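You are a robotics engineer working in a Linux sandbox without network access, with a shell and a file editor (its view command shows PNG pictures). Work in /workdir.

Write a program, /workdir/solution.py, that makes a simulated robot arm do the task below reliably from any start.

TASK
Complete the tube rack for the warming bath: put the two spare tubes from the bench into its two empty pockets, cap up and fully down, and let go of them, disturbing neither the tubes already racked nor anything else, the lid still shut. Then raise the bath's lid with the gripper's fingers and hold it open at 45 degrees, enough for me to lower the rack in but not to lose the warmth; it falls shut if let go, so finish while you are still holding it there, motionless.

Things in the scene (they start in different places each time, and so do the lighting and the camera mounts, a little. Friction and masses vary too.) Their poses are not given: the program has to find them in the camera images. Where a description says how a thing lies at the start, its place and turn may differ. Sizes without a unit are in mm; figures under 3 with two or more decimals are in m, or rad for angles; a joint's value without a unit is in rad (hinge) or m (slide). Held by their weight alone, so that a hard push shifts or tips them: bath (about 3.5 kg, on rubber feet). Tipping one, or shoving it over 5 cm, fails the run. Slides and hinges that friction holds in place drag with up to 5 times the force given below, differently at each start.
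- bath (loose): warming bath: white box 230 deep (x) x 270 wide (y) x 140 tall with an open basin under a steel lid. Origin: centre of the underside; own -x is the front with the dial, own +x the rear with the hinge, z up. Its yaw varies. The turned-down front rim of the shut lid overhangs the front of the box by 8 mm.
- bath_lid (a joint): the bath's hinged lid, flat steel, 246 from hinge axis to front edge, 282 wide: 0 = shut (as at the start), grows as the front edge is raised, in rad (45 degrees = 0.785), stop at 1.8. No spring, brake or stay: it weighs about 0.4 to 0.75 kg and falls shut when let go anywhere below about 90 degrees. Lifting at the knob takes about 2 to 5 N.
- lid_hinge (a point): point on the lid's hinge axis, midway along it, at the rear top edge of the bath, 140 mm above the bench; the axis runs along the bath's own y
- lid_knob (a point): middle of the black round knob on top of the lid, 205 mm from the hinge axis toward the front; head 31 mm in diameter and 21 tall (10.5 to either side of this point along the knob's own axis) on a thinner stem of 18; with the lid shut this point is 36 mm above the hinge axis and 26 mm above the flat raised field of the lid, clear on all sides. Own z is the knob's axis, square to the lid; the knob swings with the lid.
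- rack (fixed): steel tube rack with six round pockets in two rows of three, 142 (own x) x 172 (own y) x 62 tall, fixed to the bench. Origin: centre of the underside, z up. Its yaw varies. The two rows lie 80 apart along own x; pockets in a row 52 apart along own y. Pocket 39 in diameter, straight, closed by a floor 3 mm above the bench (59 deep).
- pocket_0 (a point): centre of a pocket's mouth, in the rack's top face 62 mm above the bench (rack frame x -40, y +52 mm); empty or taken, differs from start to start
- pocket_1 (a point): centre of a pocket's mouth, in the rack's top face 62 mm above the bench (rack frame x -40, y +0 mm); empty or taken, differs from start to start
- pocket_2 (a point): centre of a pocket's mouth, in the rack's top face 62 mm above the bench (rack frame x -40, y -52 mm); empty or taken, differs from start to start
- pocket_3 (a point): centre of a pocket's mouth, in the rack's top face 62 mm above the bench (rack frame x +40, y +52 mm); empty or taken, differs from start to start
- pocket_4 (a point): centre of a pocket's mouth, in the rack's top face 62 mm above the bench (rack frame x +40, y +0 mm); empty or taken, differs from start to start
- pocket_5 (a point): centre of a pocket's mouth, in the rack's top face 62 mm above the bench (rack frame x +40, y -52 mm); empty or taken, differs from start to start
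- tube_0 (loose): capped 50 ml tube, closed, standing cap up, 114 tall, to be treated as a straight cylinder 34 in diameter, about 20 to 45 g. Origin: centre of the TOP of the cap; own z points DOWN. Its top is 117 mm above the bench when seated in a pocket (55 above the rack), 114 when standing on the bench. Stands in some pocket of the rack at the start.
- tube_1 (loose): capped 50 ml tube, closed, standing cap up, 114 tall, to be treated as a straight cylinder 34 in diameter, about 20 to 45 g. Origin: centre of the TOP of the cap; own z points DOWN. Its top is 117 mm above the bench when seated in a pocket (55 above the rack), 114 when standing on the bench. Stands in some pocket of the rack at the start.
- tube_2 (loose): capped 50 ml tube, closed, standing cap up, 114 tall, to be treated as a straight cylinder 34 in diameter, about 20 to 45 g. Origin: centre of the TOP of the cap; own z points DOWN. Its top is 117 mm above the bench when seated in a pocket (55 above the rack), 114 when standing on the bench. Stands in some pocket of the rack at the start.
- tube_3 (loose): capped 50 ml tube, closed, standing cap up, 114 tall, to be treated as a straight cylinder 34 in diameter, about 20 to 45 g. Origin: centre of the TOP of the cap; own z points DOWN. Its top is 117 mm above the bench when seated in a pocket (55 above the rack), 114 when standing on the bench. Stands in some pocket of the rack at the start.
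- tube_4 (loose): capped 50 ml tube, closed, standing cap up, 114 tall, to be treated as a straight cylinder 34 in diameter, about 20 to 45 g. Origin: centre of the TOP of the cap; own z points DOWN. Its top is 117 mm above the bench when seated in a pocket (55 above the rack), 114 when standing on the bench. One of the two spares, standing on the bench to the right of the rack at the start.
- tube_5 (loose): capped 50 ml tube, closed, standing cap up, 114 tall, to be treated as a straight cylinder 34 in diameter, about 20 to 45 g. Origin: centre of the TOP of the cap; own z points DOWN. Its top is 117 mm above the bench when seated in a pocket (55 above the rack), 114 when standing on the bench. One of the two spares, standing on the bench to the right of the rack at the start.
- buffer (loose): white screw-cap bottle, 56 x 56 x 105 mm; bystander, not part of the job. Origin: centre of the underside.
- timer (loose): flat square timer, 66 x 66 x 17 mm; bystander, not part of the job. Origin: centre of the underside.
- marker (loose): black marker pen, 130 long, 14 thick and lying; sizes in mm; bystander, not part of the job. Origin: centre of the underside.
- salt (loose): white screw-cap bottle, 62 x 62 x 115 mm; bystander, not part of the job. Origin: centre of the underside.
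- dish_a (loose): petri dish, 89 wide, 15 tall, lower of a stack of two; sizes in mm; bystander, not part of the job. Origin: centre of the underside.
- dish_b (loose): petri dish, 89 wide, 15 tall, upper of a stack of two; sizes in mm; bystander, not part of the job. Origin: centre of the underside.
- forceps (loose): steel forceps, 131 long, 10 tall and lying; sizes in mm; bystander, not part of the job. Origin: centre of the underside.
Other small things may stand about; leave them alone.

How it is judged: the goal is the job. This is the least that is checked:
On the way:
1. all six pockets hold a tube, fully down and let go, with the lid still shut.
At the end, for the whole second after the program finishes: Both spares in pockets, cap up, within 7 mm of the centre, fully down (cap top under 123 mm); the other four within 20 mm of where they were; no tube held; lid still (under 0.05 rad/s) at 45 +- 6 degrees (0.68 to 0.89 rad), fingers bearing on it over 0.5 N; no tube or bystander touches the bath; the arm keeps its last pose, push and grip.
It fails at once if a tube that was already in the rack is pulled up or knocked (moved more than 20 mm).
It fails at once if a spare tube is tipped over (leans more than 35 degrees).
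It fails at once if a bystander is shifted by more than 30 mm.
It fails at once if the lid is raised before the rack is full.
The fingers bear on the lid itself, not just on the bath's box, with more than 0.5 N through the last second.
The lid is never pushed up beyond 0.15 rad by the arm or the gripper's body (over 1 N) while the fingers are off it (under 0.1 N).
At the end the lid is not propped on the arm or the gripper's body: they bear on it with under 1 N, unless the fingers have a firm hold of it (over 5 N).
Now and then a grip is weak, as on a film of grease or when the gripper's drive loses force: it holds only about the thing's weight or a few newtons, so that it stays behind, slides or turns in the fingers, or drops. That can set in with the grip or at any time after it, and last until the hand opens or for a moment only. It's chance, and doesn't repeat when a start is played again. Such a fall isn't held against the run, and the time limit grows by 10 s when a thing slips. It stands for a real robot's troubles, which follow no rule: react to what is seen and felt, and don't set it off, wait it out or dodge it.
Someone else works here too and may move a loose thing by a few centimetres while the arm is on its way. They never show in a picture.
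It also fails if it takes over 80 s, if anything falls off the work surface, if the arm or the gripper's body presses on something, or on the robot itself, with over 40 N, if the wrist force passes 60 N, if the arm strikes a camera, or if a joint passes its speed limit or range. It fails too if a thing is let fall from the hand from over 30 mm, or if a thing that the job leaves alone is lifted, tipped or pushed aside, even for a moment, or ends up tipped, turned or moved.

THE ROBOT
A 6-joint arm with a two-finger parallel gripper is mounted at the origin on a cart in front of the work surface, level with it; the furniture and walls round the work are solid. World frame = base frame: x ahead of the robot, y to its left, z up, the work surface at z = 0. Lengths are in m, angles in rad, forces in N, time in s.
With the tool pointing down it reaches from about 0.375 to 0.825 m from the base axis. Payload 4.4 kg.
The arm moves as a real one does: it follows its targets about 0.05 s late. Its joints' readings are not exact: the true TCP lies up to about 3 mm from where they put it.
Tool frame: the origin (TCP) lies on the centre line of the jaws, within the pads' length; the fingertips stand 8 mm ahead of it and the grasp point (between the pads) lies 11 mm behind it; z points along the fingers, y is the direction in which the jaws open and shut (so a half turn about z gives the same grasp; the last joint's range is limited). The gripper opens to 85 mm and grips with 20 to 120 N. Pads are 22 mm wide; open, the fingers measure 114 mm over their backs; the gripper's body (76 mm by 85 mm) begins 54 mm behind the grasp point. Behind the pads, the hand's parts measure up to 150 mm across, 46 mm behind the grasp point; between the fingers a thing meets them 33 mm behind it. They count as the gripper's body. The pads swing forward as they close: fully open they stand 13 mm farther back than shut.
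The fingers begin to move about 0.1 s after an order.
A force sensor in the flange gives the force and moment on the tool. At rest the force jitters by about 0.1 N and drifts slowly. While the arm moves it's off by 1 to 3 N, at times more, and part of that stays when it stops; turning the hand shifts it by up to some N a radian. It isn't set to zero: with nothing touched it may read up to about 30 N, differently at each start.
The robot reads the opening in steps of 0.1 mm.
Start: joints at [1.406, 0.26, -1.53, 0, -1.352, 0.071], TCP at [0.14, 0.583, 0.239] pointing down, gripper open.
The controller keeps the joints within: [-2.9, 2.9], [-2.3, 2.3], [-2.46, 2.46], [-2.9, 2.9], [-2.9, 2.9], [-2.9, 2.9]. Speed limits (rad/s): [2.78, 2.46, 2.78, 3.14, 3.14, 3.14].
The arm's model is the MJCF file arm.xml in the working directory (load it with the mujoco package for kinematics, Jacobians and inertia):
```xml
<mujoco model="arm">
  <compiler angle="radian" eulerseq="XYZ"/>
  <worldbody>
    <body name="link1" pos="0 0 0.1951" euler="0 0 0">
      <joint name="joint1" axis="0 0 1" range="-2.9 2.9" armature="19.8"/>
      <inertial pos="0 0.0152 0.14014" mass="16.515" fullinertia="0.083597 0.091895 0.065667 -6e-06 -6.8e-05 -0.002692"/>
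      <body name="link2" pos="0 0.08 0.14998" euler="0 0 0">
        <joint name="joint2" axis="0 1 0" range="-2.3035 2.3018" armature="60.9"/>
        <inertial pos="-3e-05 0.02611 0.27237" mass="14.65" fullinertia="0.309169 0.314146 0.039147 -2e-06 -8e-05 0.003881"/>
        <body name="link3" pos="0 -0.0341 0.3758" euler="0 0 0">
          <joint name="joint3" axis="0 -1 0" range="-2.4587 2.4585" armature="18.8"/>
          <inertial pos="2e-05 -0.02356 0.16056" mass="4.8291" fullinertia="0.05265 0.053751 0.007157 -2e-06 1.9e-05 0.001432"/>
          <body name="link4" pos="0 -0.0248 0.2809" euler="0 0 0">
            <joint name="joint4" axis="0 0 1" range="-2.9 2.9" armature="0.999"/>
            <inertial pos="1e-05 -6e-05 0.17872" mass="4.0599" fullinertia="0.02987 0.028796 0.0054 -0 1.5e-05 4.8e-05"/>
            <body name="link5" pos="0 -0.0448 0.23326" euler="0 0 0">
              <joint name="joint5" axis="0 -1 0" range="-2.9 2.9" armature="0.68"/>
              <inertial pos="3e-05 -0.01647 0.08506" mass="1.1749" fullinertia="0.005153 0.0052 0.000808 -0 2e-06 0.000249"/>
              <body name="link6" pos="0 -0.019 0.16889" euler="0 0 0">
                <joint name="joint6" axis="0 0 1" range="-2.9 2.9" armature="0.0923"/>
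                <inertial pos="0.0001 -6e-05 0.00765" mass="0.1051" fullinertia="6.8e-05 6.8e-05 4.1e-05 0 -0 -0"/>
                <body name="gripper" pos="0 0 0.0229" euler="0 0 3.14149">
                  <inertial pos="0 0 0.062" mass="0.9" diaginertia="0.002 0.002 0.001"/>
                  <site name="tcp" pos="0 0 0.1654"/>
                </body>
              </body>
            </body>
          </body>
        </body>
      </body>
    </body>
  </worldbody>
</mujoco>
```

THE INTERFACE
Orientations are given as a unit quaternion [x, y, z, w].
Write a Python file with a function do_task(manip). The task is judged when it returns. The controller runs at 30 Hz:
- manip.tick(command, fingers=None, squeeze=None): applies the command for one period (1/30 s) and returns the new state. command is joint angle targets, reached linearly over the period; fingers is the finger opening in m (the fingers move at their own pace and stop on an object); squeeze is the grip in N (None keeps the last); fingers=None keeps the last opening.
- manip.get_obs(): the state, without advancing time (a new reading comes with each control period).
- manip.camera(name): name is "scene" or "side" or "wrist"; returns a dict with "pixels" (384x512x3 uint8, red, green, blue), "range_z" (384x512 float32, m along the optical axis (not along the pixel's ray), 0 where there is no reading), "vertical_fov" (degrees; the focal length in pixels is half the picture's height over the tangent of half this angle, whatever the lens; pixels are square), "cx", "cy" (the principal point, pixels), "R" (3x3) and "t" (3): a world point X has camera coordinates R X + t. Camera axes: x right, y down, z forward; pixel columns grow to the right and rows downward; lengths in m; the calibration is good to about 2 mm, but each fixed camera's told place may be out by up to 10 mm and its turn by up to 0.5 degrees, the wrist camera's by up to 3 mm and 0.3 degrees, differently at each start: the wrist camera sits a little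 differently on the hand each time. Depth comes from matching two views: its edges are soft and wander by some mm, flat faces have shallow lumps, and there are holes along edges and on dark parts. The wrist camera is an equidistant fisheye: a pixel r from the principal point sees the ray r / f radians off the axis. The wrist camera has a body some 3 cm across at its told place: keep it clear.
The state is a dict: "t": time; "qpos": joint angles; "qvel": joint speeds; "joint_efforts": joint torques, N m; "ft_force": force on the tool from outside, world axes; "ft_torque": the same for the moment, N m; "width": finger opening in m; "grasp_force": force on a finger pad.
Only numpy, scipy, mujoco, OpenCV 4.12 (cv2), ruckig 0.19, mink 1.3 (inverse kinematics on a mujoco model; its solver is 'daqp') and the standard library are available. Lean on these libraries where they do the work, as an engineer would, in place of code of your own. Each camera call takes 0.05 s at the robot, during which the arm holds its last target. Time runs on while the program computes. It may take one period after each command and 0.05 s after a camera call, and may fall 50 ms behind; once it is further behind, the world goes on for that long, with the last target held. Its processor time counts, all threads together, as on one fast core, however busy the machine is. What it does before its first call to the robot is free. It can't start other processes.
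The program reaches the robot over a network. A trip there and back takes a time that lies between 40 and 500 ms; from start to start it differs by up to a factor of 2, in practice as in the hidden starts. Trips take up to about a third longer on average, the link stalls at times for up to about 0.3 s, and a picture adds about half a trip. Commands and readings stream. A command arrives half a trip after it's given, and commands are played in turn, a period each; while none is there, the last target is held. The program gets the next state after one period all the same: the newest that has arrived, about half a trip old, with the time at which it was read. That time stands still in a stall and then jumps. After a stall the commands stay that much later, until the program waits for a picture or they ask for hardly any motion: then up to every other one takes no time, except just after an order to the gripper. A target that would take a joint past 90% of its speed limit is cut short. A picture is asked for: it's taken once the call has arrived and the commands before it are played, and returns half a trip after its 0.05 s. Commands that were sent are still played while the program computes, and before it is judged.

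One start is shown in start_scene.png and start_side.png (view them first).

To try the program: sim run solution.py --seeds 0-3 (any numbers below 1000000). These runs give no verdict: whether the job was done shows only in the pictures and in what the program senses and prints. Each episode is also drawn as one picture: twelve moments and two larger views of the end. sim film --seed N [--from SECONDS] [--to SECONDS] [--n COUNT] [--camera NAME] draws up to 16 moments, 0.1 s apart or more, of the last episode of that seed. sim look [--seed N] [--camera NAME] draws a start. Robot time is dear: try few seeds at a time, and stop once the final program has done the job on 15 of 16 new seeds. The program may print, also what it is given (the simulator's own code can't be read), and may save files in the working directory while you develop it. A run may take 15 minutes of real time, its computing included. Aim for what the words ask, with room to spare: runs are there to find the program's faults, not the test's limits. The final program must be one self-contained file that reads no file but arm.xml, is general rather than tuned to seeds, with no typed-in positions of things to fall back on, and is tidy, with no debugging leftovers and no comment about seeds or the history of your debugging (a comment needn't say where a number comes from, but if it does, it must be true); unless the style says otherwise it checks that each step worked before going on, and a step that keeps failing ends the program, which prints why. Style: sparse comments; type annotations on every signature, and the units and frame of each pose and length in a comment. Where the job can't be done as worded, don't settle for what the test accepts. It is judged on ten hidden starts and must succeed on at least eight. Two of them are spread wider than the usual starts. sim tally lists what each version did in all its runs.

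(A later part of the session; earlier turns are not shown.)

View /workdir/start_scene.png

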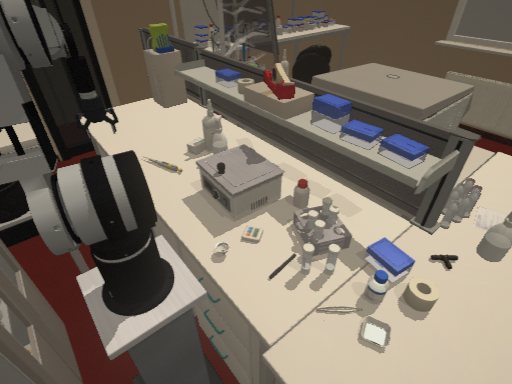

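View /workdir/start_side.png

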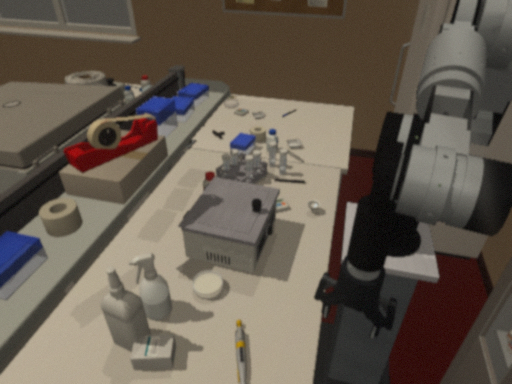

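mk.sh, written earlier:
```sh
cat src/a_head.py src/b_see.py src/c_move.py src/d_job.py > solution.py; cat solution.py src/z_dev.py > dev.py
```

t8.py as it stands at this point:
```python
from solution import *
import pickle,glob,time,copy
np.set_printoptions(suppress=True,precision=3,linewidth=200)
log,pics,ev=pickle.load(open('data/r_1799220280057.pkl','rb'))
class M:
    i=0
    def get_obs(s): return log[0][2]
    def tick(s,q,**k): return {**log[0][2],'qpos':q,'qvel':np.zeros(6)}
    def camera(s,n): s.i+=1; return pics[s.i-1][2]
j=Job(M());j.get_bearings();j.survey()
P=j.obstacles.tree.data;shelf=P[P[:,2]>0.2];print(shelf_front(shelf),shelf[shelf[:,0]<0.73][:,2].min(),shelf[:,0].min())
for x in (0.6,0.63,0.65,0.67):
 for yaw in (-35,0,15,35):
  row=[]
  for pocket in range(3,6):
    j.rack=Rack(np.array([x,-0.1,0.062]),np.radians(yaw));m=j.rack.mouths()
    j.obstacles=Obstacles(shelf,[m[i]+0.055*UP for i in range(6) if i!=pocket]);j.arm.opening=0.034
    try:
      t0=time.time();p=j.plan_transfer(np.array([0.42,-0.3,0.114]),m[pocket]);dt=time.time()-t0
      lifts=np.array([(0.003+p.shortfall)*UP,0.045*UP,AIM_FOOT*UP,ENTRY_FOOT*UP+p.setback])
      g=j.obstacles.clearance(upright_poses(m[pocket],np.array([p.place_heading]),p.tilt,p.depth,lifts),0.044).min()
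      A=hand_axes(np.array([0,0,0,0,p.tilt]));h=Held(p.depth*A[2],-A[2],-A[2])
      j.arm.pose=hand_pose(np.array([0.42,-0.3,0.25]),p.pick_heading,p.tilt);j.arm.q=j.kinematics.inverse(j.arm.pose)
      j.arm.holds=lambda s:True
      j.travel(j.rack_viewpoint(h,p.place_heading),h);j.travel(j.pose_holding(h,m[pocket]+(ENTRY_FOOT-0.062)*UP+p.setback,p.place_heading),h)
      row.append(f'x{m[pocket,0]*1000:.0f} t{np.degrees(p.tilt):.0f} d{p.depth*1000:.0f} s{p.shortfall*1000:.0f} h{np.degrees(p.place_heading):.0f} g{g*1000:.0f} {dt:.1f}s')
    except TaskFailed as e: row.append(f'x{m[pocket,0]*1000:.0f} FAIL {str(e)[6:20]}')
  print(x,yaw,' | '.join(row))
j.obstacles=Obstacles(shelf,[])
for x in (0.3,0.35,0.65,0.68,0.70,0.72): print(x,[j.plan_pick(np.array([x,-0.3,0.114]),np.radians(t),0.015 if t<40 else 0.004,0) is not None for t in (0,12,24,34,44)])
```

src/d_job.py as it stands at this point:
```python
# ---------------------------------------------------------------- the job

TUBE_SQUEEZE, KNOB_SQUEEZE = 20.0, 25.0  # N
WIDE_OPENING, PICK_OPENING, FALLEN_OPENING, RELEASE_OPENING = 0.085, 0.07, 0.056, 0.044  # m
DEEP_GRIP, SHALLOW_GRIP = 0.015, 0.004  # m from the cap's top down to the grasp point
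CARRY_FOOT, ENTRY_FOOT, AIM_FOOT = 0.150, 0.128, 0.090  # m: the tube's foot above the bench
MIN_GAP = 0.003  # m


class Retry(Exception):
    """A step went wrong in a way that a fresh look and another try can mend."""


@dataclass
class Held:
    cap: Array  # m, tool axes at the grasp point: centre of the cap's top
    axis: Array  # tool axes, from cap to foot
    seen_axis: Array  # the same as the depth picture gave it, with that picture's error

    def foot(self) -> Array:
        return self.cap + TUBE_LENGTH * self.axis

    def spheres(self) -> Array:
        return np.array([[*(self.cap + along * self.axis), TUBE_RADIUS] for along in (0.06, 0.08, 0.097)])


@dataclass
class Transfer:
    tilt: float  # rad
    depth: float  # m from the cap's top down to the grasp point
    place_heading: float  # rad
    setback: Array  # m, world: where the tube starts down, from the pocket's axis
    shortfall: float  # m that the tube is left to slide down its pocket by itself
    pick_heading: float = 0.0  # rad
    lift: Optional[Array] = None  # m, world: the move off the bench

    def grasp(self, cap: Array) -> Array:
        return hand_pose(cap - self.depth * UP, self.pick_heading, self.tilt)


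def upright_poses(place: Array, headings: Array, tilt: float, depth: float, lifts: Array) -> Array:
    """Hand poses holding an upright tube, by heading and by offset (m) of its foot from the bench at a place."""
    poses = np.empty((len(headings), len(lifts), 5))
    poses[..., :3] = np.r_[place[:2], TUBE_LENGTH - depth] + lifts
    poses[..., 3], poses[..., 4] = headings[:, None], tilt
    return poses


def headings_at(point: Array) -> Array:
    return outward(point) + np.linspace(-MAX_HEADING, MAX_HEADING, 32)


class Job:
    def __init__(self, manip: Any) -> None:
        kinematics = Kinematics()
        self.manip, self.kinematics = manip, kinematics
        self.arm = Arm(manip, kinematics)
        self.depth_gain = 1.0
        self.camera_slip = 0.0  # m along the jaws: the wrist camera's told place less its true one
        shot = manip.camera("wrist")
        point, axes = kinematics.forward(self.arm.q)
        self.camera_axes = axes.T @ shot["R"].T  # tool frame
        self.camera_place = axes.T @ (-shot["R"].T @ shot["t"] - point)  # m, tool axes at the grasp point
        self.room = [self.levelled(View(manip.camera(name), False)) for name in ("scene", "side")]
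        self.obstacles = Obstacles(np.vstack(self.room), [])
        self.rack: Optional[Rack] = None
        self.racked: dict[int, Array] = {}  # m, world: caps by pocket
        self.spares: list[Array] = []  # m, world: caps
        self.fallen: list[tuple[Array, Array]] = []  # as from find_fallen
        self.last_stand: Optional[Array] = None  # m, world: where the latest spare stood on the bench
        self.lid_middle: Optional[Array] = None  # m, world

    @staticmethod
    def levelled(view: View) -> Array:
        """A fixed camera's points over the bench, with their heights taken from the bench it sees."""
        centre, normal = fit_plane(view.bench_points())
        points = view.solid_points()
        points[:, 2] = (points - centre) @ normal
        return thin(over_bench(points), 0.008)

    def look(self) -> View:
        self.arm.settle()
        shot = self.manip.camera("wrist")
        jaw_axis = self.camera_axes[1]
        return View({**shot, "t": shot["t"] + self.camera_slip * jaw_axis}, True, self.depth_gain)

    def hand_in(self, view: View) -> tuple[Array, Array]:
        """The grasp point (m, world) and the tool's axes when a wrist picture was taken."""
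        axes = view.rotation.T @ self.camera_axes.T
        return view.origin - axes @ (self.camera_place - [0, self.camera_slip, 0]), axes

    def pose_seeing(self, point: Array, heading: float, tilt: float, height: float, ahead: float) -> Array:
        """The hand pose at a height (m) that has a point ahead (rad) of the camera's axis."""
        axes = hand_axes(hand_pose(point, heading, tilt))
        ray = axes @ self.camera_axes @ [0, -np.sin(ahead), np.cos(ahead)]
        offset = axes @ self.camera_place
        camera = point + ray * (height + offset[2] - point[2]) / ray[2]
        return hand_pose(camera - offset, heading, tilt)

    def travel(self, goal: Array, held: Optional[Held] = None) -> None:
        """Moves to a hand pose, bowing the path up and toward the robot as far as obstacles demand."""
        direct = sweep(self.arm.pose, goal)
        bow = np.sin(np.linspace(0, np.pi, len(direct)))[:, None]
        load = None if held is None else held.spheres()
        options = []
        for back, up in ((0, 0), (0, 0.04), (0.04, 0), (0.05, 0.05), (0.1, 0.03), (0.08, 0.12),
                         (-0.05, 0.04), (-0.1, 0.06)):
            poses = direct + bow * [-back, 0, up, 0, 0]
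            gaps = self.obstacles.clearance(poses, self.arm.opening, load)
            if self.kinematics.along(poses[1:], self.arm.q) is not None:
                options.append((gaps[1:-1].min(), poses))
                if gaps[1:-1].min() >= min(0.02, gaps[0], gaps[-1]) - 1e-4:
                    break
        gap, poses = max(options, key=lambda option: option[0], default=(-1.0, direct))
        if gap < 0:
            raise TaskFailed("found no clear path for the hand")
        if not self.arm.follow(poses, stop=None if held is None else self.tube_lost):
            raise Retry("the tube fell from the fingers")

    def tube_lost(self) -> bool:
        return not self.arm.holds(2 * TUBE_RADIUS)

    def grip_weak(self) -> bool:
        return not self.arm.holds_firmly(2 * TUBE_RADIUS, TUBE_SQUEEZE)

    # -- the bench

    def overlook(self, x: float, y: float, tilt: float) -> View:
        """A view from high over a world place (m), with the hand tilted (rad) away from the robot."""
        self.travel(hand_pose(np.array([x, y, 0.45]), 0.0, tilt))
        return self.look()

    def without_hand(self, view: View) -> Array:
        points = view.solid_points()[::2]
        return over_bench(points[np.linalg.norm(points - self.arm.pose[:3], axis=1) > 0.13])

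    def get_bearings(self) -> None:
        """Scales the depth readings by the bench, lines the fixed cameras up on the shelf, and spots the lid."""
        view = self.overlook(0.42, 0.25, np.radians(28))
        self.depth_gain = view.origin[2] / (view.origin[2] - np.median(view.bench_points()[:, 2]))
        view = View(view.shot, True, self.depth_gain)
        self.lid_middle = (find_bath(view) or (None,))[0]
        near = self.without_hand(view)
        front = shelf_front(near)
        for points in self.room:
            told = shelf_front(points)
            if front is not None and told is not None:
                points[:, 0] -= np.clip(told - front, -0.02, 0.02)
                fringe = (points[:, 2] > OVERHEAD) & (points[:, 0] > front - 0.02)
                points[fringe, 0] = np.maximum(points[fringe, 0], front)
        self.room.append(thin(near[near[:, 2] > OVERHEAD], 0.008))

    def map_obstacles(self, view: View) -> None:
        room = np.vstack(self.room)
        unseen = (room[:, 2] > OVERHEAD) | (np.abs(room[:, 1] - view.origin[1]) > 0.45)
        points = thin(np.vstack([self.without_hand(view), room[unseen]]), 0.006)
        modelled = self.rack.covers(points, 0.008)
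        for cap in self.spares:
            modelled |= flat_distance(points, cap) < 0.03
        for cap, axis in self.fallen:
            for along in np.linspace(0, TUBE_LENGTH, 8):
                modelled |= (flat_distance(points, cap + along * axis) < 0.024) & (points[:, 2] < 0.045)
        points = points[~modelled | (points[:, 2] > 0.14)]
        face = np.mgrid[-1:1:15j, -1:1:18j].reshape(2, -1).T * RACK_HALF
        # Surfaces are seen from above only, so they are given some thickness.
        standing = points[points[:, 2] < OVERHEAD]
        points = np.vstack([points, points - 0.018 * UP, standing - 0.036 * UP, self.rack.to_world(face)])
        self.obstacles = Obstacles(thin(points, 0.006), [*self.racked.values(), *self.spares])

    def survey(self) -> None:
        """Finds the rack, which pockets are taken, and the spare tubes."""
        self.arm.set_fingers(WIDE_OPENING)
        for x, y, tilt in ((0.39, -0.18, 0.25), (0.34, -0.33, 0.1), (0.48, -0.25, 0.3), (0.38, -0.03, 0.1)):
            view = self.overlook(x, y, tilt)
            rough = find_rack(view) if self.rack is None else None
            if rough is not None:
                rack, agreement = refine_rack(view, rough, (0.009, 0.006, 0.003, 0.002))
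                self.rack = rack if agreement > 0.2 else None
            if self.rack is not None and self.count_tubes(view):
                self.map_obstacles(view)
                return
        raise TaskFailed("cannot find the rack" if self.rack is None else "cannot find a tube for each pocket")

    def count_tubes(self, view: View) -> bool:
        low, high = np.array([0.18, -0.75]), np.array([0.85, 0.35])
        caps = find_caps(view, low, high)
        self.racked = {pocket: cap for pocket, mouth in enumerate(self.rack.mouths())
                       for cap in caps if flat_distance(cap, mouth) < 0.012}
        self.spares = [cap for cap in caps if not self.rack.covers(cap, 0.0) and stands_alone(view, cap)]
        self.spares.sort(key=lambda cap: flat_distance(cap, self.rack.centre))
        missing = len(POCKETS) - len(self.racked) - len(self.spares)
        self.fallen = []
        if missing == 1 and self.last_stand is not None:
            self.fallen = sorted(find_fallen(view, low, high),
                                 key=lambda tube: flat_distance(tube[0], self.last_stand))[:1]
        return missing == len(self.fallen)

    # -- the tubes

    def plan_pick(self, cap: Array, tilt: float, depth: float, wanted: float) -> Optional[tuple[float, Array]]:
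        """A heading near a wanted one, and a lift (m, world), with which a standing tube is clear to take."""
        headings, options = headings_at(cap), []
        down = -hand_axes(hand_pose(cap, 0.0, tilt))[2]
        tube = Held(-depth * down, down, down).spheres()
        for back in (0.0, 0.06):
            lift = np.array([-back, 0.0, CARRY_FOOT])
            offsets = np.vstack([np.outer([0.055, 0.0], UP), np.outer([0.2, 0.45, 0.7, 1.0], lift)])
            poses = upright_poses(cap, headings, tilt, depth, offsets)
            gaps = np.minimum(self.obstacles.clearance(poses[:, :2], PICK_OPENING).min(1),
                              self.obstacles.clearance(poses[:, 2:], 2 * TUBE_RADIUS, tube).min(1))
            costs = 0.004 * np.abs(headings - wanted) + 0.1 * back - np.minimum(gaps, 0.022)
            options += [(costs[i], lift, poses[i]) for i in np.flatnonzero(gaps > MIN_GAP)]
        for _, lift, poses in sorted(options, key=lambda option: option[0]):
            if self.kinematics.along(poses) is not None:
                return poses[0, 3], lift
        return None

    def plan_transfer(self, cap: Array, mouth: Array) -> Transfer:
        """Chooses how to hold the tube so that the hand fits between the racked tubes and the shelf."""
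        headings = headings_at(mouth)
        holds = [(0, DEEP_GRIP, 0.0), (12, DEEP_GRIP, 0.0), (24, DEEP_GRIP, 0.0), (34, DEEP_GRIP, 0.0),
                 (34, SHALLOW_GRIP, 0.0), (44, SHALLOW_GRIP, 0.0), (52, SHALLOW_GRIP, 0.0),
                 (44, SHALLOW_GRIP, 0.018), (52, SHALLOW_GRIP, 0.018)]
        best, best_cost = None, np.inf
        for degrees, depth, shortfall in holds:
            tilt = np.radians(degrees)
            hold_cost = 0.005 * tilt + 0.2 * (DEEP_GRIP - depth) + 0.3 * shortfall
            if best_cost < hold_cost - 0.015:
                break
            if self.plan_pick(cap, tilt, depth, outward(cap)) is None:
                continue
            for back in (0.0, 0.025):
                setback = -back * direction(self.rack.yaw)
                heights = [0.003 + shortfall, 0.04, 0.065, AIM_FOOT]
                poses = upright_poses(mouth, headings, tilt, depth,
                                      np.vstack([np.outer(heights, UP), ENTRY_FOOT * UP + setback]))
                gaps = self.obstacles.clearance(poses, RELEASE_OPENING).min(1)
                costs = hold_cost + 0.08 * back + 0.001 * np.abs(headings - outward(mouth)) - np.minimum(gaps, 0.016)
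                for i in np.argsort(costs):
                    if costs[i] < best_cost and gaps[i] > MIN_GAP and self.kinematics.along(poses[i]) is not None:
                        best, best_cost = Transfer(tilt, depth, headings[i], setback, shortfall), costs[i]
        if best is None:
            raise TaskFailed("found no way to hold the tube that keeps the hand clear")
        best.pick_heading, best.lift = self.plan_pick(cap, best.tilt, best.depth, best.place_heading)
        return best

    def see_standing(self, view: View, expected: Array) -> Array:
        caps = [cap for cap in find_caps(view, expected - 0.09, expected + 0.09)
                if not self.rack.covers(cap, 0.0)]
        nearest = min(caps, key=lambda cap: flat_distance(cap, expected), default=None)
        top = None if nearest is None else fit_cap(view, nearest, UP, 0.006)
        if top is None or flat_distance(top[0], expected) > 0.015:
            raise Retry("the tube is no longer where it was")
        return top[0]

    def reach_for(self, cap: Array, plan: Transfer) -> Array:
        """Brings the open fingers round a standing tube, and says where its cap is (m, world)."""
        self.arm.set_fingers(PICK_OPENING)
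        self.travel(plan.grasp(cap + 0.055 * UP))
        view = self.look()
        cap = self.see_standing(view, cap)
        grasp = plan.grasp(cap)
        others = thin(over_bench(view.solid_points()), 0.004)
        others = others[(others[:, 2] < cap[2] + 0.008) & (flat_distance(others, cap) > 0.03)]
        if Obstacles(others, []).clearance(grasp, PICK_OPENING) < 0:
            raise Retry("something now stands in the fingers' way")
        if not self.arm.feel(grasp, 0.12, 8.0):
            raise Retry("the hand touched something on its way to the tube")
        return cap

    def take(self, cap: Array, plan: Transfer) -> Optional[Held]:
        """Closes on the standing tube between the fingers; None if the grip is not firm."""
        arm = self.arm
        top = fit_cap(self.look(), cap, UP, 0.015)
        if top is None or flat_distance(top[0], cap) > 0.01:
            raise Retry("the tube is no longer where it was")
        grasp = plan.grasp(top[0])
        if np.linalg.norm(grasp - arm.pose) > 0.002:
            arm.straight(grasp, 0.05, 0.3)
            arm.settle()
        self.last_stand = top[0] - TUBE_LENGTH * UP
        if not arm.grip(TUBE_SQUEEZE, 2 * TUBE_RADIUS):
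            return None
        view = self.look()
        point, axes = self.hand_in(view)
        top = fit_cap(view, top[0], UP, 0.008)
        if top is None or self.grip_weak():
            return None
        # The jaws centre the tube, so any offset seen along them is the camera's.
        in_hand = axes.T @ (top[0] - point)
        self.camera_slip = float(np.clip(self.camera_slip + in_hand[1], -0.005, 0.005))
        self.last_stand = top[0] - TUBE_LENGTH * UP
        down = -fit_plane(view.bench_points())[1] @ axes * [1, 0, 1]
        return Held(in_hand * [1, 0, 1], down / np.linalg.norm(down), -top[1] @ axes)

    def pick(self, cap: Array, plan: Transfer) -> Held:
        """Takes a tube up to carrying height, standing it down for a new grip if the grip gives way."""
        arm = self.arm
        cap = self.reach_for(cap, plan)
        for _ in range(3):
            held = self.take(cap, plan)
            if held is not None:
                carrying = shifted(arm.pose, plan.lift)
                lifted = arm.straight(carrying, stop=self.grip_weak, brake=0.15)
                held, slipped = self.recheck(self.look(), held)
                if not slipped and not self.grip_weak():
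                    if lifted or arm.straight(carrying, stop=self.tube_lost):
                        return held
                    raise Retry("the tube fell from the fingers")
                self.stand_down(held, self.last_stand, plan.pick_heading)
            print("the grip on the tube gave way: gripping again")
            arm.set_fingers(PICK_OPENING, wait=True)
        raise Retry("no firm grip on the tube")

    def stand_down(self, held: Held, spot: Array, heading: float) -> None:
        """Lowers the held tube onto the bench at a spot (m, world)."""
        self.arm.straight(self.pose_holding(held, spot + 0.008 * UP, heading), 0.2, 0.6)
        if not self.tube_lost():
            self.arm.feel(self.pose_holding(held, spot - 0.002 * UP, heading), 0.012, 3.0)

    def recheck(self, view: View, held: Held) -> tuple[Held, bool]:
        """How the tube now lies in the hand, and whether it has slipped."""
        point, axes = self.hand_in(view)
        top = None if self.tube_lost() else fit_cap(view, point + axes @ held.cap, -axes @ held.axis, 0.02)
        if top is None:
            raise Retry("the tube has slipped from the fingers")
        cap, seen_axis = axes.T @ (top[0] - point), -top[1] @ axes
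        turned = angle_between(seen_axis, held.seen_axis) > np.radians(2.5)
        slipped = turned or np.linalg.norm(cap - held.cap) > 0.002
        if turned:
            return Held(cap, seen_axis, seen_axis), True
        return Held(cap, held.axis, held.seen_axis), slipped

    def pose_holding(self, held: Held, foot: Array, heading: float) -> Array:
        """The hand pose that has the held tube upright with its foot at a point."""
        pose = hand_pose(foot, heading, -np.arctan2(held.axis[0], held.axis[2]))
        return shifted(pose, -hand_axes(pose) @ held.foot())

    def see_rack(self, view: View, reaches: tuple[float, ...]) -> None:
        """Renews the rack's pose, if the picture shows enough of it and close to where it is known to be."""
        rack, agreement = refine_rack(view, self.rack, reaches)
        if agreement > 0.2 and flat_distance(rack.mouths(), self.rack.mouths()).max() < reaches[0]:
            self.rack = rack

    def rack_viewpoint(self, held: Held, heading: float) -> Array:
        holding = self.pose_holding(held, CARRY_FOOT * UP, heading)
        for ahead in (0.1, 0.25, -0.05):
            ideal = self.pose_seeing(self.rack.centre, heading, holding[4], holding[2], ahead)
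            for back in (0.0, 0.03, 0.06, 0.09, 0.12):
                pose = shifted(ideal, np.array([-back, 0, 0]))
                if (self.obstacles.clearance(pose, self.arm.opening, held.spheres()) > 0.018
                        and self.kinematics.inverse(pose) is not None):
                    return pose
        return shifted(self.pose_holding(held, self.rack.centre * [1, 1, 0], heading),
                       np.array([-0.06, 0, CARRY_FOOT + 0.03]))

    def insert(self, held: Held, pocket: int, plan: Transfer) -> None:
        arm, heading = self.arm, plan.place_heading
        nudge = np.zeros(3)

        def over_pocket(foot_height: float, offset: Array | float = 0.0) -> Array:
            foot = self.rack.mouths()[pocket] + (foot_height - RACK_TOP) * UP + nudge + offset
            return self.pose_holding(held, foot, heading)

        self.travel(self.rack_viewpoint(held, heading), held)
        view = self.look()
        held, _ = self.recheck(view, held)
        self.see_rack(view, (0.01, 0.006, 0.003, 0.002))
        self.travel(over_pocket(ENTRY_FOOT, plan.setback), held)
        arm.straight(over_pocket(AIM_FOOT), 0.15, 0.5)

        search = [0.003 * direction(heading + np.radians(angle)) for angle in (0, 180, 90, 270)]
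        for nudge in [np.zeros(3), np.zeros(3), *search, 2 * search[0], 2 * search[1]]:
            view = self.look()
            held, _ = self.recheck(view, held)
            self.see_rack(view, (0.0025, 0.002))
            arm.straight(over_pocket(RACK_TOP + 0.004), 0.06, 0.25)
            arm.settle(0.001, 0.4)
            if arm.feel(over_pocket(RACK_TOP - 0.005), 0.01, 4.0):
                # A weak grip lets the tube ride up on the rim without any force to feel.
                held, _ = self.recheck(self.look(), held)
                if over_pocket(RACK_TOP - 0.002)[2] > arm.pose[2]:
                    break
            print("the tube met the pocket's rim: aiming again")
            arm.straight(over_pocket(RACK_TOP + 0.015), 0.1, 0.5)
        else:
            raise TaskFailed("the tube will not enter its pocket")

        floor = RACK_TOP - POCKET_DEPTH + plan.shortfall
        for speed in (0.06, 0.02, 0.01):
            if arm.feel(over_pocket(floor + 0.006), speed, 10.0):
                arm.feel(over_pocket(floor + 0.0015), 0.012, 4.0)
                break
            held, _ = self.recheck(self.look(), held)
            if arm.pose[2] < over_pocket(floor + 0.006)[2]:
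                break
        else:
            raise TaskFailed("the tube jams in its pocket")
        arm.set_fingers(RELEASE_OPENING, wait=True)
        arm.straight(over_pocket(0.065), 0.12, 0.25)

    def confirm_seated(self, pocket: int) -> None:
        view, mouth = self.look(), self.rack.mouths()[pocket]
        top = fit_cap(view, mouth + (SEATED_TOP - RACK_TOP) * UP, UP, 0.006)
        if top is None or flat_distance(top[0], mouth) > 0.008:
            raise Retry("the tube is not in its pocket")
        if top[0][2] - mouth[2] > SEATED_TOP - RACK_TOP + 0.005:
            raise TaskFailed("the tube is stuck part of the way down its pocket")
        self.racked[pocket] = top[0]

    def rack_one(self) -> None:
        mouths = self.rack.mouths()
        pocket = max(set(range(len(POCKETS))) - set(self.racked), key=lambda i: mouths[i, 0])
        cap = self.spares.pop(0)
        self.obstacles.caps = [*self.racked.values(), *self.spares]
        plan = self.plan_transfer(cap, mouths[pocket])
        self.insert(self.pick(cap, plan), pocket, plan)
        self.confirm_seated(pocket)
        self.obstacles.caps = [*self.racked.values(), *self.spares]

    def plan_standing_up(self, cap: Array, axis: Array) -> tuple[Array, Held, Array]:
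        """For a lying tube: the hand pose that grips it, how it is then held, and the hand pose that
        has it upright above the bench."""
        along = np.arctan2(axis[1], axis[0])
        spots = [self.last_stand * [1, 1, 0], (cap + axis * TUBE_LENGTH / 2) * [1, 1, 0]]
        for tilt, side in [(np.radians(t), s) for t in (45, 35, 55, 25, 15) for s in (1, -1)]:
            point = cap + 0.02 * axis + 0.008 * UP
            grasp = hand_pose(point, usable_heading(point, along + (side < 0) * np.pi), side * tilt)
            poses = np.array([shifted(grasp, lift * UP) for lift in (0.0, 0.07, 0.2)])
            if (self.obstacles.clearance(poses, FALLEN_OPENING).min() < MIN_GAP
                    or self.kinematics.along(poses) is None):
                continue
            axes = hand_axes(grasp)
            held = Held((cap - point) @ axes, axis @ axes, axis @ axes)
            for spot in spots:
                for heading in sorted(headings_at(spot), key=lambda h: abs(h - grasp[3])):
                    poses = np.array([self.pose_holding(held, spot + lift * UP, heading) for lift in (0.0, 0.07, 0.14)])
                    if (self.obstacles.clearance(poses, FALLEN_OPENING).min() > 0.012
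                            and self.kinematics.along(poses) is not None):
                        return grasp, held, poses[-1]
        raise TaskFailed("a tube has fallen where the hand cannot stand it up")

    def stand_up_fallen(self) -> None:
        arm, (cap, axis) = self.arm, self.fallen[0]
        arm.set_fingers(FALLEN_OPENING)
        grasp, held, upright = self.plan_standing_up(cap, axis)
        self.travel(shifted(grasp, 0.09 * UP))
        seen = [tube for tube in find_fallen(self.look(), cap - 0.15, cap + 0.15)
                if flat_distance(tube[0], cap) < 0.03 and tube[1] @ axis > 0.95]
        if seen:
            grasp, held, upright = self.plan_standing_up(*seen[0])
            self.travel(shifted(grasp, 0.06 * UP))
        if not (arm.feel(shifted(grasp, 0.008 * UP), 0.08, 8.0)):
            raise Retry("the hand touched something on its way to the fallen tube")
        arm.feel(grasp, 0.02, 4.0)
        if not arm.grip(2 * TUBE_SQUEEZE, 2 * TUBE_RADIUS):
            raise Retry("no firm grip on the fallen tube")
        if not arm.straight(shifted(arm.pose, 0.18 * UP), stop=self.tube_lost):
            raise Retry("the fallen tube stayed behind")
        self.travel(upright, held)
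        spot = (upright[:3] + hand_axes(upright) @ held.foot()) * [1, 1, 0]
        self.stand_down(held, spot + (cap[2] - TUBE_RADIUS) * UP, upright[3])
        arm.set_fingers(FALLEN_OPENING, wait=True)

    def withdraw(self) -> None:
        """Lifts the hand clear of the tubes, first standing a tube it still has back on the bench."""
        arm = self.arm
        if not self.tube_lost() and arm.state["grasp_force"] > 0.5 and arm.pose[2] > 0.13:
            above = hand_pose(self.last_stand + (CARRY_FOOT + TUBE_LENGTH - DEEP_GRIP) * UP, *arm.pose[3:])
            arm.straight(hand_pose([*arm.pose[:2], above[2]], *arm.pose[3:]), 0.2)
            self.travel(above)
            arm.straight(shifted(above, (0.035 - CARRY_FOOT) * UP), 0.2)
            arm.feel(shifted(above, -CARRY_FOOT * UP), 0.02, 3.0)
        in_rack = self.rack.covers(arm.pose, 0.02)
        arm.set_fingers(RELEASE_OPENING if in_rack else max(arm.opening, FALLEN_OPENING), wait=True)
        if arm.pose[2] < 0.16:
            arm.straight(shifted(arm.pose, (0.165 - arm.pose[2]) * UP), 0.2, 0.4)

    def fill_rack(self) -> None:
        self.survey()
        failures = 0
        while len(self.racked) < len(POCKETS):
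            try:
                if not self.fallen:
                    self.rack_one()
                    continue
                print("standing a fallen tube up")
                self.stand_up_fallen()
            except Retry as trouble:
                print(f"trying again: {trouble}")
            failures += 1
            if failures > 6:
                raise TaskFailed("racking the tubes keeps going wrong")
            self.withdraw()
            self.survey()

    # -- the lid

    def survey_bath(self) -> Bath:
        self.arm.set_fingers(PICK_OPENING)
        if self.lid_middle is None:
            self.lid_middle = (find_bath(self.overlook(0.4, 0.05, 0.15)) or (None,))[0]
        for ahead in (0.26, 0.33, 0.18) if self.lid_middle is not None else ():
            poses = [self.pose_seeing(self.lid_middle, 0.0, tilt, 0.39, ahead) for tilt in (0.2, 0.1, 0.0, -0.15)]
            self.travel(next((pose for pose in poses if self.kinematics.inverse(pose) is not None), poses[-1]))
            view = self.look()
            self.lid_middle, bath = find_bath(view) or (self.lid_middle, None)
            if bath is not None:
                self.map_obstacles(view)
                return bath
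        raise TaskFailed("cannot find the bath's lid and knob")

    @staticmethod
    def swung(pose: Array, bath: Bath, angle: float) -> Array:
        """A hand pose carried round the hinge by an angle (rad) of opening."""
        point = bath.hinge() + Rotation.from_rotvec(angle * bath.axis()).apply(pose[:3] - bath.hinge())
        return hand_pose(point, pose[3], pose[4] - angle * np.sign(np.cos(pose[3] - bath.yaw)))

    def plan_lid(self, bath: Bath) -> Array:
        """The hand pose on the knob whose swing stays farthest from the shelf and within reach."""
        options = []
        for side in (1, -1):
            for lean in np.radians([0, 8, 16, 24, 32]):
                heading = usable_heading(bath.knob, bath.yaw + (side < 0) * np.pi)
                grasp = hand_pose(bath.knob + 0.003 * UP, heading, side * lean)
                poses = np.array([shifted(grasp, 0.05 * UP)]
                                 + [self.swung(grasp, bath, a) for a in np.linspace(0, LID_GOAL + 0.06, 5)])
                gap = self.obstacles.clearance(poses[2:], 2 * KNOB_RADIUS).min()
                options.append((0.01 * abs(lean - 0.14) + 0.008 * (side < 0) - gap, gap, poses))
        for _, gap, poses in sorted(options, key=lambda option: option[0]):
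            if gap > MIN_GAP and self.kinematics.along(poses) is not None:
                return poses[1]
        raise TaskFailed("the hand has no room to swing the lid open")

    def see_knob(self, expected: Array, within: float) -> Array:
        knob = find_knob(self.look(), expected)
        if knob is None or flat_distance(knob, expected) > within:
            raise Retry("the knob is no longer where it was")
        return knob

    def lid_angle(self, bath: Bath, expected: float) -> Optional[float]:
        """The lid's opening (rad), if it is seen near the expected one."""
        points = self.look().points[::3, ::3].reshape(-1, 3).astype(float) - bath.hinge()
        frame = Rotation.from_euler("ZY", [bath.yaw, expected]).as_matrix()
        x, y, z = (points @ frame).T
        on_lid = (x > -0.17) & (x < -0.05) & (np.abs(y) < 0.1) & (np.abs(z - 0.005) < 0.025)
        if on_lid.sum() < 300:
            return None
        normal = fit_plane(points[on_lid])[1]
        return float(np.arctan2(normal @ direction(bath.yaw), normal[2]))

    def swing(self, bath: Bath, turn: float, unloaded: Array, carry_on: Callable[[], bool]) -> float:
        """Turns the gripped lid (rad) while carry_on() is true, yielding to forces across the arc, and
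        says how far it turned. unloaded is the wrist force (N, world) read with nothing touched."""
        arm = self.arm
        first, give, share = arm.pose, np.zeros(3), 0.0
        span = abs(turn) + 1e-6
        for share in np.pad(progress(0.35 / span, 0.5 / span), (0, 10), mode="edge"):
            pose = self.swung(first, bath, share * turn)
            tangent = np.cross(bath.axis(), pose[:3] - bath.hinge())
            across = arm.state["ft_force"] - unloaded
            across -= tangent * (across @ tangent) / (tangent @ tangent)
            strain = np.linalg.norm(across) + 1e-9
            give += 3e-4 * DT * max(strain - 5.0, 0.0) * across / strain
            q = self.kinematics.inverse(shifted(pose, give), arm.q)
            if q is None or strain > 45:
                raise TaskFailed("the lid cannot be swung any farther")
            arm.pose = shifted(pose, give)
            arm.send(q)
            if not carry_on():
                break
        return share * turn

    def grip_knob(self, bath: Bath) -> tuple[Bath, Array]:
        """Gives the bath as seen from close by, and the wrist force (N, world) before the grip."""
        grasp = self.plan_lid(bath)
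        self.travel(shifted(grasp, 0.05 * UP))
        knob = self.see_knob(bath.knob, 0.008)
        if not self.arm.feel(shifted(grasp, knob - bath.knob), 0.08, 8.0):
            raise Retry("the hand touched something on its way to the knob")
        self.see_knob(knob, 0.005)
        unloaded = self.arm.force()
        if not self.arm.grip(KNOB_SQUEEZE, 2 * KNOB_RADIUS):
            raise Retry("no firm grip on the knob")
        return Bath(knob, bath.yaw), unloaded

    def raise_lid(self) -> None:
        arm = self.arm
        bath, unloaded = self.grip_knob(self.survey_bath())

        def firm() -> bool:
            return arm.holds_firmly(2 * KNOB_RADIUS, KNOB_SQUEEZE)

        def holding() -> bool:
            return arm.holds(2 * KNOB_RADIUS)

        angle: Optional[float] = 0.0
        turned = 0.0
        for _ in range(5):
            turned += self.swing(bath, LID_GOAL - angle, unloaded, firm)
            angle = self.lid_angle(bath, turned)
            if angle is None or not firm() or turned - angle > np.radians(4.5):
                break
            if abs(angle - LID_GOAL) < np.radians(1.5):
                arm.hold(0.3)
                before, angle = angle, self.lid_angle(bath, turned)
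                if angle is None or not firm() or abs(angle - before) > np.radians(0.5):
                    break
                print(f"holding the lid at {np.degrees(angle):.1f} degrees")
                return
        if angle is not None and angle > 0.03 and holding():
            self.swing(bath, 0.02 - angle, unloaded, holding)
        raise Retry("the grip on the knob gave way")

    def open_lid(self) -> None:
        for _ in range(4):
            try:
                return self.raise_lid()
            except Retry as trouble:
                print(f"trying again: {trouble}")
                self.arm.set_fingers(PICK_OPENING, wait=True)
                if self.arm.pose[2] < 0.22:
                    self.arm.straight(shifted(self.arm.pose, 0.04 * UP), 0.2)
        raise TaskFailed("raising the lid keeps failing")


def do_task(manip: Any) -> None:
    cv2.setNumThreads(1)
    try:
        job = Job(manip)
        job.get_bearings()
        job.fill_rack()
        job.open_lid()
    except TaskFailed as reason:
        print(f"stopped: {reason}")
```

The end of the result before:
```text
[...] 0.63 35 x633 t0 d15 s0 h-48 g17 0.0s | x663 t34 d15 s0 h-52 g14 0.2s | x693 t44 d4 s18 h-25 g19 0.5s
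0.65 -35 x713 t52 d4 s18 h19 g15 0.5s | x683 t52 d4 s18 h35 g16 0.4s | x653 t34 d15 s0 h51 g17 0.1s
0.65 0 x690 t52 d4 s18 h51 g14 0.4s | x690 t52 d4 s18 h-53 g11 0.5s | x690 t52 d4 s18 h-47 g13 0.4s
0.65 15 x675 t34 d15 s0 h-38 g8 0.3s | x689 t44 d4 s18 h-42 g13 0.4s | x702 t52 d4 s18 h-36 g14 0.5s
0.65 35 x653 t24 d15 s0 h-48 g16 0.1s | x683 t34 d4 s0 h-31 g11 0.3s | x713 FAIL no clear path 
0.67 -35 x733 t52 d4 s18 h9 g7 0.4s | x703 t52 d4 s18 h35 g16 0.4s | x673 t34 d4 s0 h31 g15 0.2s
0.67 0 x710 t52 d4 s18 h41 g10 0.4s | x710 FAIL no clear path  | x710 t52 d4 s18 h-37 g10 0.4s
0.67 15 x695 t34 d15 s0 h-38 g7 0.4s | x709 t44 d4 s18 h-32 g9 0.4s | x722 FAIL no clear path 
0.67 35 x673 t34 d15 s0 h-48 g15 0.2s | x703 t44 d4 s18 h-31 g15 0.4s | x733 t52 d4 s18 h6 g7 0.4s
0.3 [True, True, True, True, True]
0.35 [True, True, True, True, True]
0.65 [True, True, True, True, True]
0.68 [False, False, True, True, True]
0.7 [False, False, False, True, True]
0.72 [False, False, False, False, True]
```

```bash
cd /workdir; cat > t11.py <<'E'
exec(open('t8.py').read().split('for x in (0.6')[0])
for x,yaw,pocket in ((0.65,35,5),(0.67,0,4),(0.67,15,5)):
    j.rack=Rack(np.array([x,-0.1,0.062]),np.radians(yaw));m=j.rack.mouths()
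    j.obstacles=Obstacles(shelf,[m[i]+0.055*UP for i in range(6) if i!=pocket]);j.arm.opening=0.034
    p=j.plan_transfer(np.array([0.42,-0.3,0.114]),m[pocket]);print(p)
    A=hand_axes(np.array([0,0,0,0,p.tilt]));h=Held(p.depth*A[2],-A[2],-A[2])
    a=hand_pose(np.array([0.42,-0.3,0.25]),p.pick_heading,p.tilt);b=j.rack_viewpoint(h,p.place_heading);c=j.pose_holding(h,m[pocket]+(ENTRY_FOOT-0.062)*UP+p.setback,p.place_heading)
    for u,v in ((a,b),(b,c)):
      P=sweep(u,v);print(u,v,j.obstacles.clearance(P,0.034,h.spheres()),[j.kinematics.inverse(x) is not None for x in P],j.kinematics.inverse(u),j.kinematics.inverse(v))
E
python t11.py
```

```text
0.7110558748245239 0.20044587552547455 0.6213853758573532
Transfer(tilt=np.float64(0.9075712110370514), depth=0.004, place_heading=np.float64(-0.42815962048806006), setback=array([-0.02 , -0.014, -0.   ]), shortfall=0.018, pick_heading=np.float64(-0.009384247784806399), lift=array([-0.  ,  0.  ,  0.15]))
[ 0.42  -0.3    0.25  -0.009  0.908] [ 0.59  -0.1    0.29  -0.428  0.908] [0.03 0.03 0.03 0.03 0.03 0.03 0.03 0.03 0.03 0.03 0.03 0.03 0.03] [True, True, True, True, False, False, False, False, False, False, False, False, False] [-1.072 -0.35  -2.288  1.005 -0.953 -1.575] None
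[ 0.59  -0.1    0.29  -0.428  0.908] [ 0.692 -0.134  0.238 -0.428  0.908] [0.03  0.03  0.03  0.03  0.03  0.03  0.03  0.03  0.03  0.028 0.024 0.021 0.019] [False, False, False, False, False, False, True, True, True, True, True, True, True] None [-0.083  0.005 -2.237 -1.49  -0.271  1.706]
Transfer(tilt=np.float64(0.9075712110370514), depth=0.004, place_heading=np.float64(-0.7507899087721333), setback=array([-0.025, -0.   , -0.   ]), shortfall=0.018, pick_heading=np.float64(-0.009384247784806399), lift=array([-0.  ,  0.  ,  0.15]))
[ 0.42  -0.3    0.25  -0.009  0.908] [ 0.508  0.068  0.26  -0.751  0.908] [0.03 0.03 0.03 0.03 0.03 0.03 0.03 0.03 0.03 0.03 0.03 0.03 0.03] [True, False, False, False, False, False, False, False, False, False, False, False, True] [-1.072 -0.35  -2.288  1.005 -0.953 -1.575] [ 0.719 -0.151 -2.319 -1.036 -1.146  2.015]
[ 0.508  0.068  0.26  -0.751  0.908] [ 0.685 -0.1    0.238 -0.751  0.908] [0.03  0.03  0.03  0.03  0.03  0.03  0.03  0.023 0.018 0.017 0.019 0.022 0.009] [True, True, True, True, True, True, True, True, True, True, True, True, True] [ 0.719 -0.151 -2.319 -1.036 -1.146  2.015] [ 0.171  0.131 -2.098 -1.269 -0.718  1.861]
Transfer(tilt=np.float64(0.9075712110370514), depth=0.004, place_heading=np.float64(-0.453137268099261), setback=array([-0.024, -0.006, -0.   ]), shortfall=0.018, pick_heading=np.float64(-0.009384247784806399), lift=array([-0.  ,  0.  ,  0.15]))
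[ 0.42  -0.3    0.25  -0.009  0.908] [ 0.61  -0.1    0.29  -0.453  0.908] [0.03 0.03 0.03 0.03 0.03 0.03 0.03 0.03 0.03 0.03 0.03 0.03 0.03] [True, True, True, True, False, False, False, False, False, False, False, False, False] [-1.072 -0.35  -2.288  1.005 -0.953 -1.575] None
[ 0.61  -0.1    0.29  -0.453  0.908] [ 0.698 -0.146  0.238 -0.453  0.908] [0.03  0.03  0.03  0.03  0.03  0.03  0.03  0.028 0.023 0.02  0.017 0.015 0.013] [False, False, True, True, True, True, True, True, True, True, True, True, True] None [-0.094  0.029 -2.212 -1.484 -0.282  1.707]
```

```bash
cd /workdir; python - <<'E'
def between(a,b,new):
    global s
    i=s.index(a);j=s.index(b,i);s=s[:i]+new+s[j:]
s=open('src/d_job.py').read()
between('    def rack_viewpoint','    def insert(','''    def rack_viewpoint(self, held: Held, heading: float) -> Array:
        """A clear hand pose, turned as for the pocket, from which the rack shows past the held tube."""
        holding = self.pose_holding(held, CARRY_FOOT * UP, heading)
        for tilt in (min(holding[4], STEEPEST_CARRY), min(holding[4], STEEPEST_CARRY - 0.12)):
            for ahead in (0.1, 0.25, -0.05):
                ideal = self.pose_seeing(self.rack.centre, heading, tilt, holding[2], ahead)
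                for back in (0.0, 0.03, 0.06, 0.09, 0.12, -0.04):
                    pose = shifted(ideal, np.array([-back, 0, 0]))
                    if (self.obstacles.clearance(pose, self.arm.opening, held.spheres()) > 0.018
                            and self.kinematics.inverse(pose) is not None):
                        return pose
        raise TaskFailed("found nowhere to look at the rack from")

''')
s=s.replace('MIN_GAP = ','STEEPEST_CARRY = 0.6  # rad of tilt; more brings the wrist too near the base between places\nMIN_GAP = ',1)
s=s.replace('hold_cost = 0.005 * tilt +','hold_cost = 0.002 * tilt + 0.006 * tilt ** 2 +')
between('        for back, up in ((0, 0)','            gaps = self.obstacles.clearance(poses, self.arm.opening, load)','''        untilt = max(direct[:, 4].mean() - STEEPEST_CARRY + 0.1, 0.0)
        for back, up, ease in ((0, 0, 0), (0, 0.04, untilt), (0.04, 0, untilt), (0.05, 0.05, untilt),
                               (0.1, 0.03, untilt), (0.08, 0.12, untilt), (-0.05, 0.04, untilt), (-0.1, 0.06, untilt)):
            poses = direct + bow * [-back, 0, up, 0, -ease]
''')
s=s.replace('''bowing the path up and toward the robot as far as obstacles demand''','bowing the path as far as obstacles and the arm\'s reach demand')
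open('src/d_job.py','w').write(s)
s=open('t8.py').read()
s=s.replace("for x in (0.6,","rng=np.random.default_rng(0)\nfor x in (0.6,").replace("for pocket in range(3,6):","for pocket in list(range(3,6))*2:\n    sp=np.array([rng.uniform(0.33,0.68),rng.uniform(-0.4,-0.25),0.114]);y0=rng.uniform(-0.17,0)").replace('[x,-0.1,0.062]','[x,y0,0.062]').replace('np.array([0.42,-0.3,0.114]),m','sp,m').replace('hand_pose(np.array([0.42,-0.3,0.25]),p.pick_heading,p.tilt);j.arm.q=j.kinematics.inverse(j.arm.pose)','hand_pose(np.array([0.39,-0.18,0.45]),0,0.25);j.arm.q=j.kinematics.inverse(j.arm.pose);j.arm.opening=0.07;j.travel(p.grasp(sp+0.055*UP));j.arm.straight(p.grasp(sp));j.arm.straight(p.grasp(sp+p.lift));j.arm.opening=0.034').replace("      row.append(f'x{m[pocket,0]*1000:.0f} t","      j.arm.straight(j.pose_holding(h,m[pocket]+0.028*UP,p.place_heading));j.arm.straight(j.pose_holding(h,m[pocket]-0.04*UP,p.place_heading));j.arm.straight(j.pose_holding(h,m[pocket],p.place_heading));j.arm.opening=0.07;j.travel(j.pose_seeing(np.array([0.5,0.28,0.15]),0,0.2,0.39,0.26))\n      row.append(f'x{m[pocket,0]*1000:.0f} t").replace(" {dt:.1f}s","").replace("{str(e)[6:20]}","{str(e)[6:20]} {sp[:2]}")
open('t8.py','w').write(s)
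E
sh mk.sh; python t8.py
```

```text
0.7110558748245239 0.20044587552547455 0.6213853758573532
0.6 -35 x663 t34 d4 s0 h43 g15 | x633 t12 d15 s0 h52 g17 | x603 t0 d15 s0 h32 g18 | x663 t34 d4 s0 h42 g15 | x633 t12 d15 s0 h49 g16 | x603 t0 d15 s0 h32 g18
0.6 0 x640 t12 d15 s0 h-65 g15 | x640 t12 d15 s0 h70 g13 | x640 t12 d15 s0 h60 g15 | x640 t12 d15 s0 h64 g14 | x640 t12 d15 s0 h-68 g14 | x640 t12 d15 s0 h60 g15
0.6 15 x625 t0 d15 s0 h-50 g19 | x639 t12 d15 s0 h-64 g17 | x652 t12 d15 s0 h-47 g13 | x625 t0 d15 s0 h-45 g16 | x639 t12 d15 s0 h-57 g17 | x652 t12 d15 s0 h-52 g11
0.6 35 x603 t0 d15 s0 h-28 g17 | x633 t0 d15 s0 h-57 g20 | x663 t24 d15 s0 h-50 g17 | x603 t0 d15 s0 h-34 g21 | x633 t0 d15 s0 h-53 g20 | x663 t24 d15 s0 h-48 g16
0.63 -35 x693 t44 d4 s18 h20 g15 | x663 t34 d4 s0 h43 g15 | x633 t12 d15 s0 h55 g20 | x693 t44 d4 s18 h14 g14 | x663 t34 d4 s0 h49 g16 | x633 t12 d15 s0 h55 g19
0.63 0 x670 t24 d15 s0 h-45 g6 | x670 t34 d4 s0 h-56 g7 | x670 t34 d15 s0 h49 g7 | x670 t34 d15 s0 h-52 g7 | x670 t34 d4 s0 h-56 g7 | x670 t34 d15 s0 h50 g7
0.63 15 x655 t24 d15 s0 h-45 g13 | x669 t24 d15 s0 h-48 g7 | x682 t44 d4 s18 h-39 g16 | x655 t24 d15 s0 h-54 g13 | x669 t34 d4 s0 h-45 g9 | x682 t44 d4 s18 h-39 g16
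0.63 35 x633 t0 d15 s0 h-52 g19 | x663 t24 d15 s0 h-50 g15 | x693 t44 d4 s18 h-26 g19 | x633 t0 d15 s0 h-55 g18 | x663 t24 d15 s0 h-50 g15 | x693 t44 d4 s18 h-28 g20
0.65 -35 x713 t52 d4 s18 h24 g16 | x683 t44 d4 s18 h31 g17 | x653 t34 d15 s0 h56 g19 | x713 t52 d4 s18 h23 g16 | x683 t44 d4 s18 h31 g17 | x653 t24 d15 s0 h51 g15
0.65 0 x690 t34 d15 s0 h-44 g4 | x690 t52 d4 s18 h53 g12 | x690 t44 d4 s0 h52 g7 | x690 t34 d15 s0 h-42 g3 | x690 t52 d4 s18 h50 g10 | x690 t44 d4 s18 h-43 g12
0.65 15 x675 t24 d15 s0 h-42 g11 | x689 t52 d4 s18 h-46 g15 | x702 t44 d4 s18 h-34 g14 | x675 t24 d15 s0 h-37 g8 | x689 t52 d4 s18 h-44 g14 | x702 t44 d4 s18 h-31 g13
0.65 35 x653 t24 d15 s0 h-49 g17 | x683 t34 d4 s0 h-34 g12 | x713 t52 d4 s18 h-17 g14 | x653 t24 d15 s0 h-53 g17 | x683 t34 d15 s0 h-46 g11 | x713 t52 d4 s18 h-25 g16
0.67 -35 x733 t52 d4 s18 h-15 g6 | x703 t52 d4 s18 h31 g17 | x673 t34 d4 s0 h38 g14 | x733 t52 d4 s18 h6 g7 | x703 t52 d4 s18 h29 g16 | x673 t34 d4 s0 h36 g14
0.67 0 x710 t52 d4 s18 h38 g10 | x710 t44 d4 s18 h-35 g5 | x710 t44 d4 s18 h-32 g9 | x710 t52 d4 s18 h34 g9 | x710 t52 d4 s18 h42 g7 | x710 t44 d4 s18 h-28 g8
0.67 15 x695 t34 d15 s0 h-37 g8 | x709 t52 d4 s18 h-37 g11 | x722 t52 d4 s18 h-21 g9 | x695 t34 d15 s0 h-41 g6 | x709 t44 d4 s18 h-30 g8 | x722 t52 d4 s18 h-1 g4
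0.67 35 x673 t34 d4 s0 h-32 g16 | x703 t52 d4 s18 h-33 g17 | x733 t52 d4 s18 h-17 g5 | x673 t34 d4 s0 h-33 g16 | x703 t44 d4 s18 h-25 g14 | x733 t52 d4 s18 h10 g5
0.3 [True, True, True, True, True]
0.35 [True, True, True, True, True]
0.65 [True, True, True, True, True]
0.68 [False, False, True, True, True]
0.7 [False, False, False, True, True]
0.72 [False, False, False, False, True]
```

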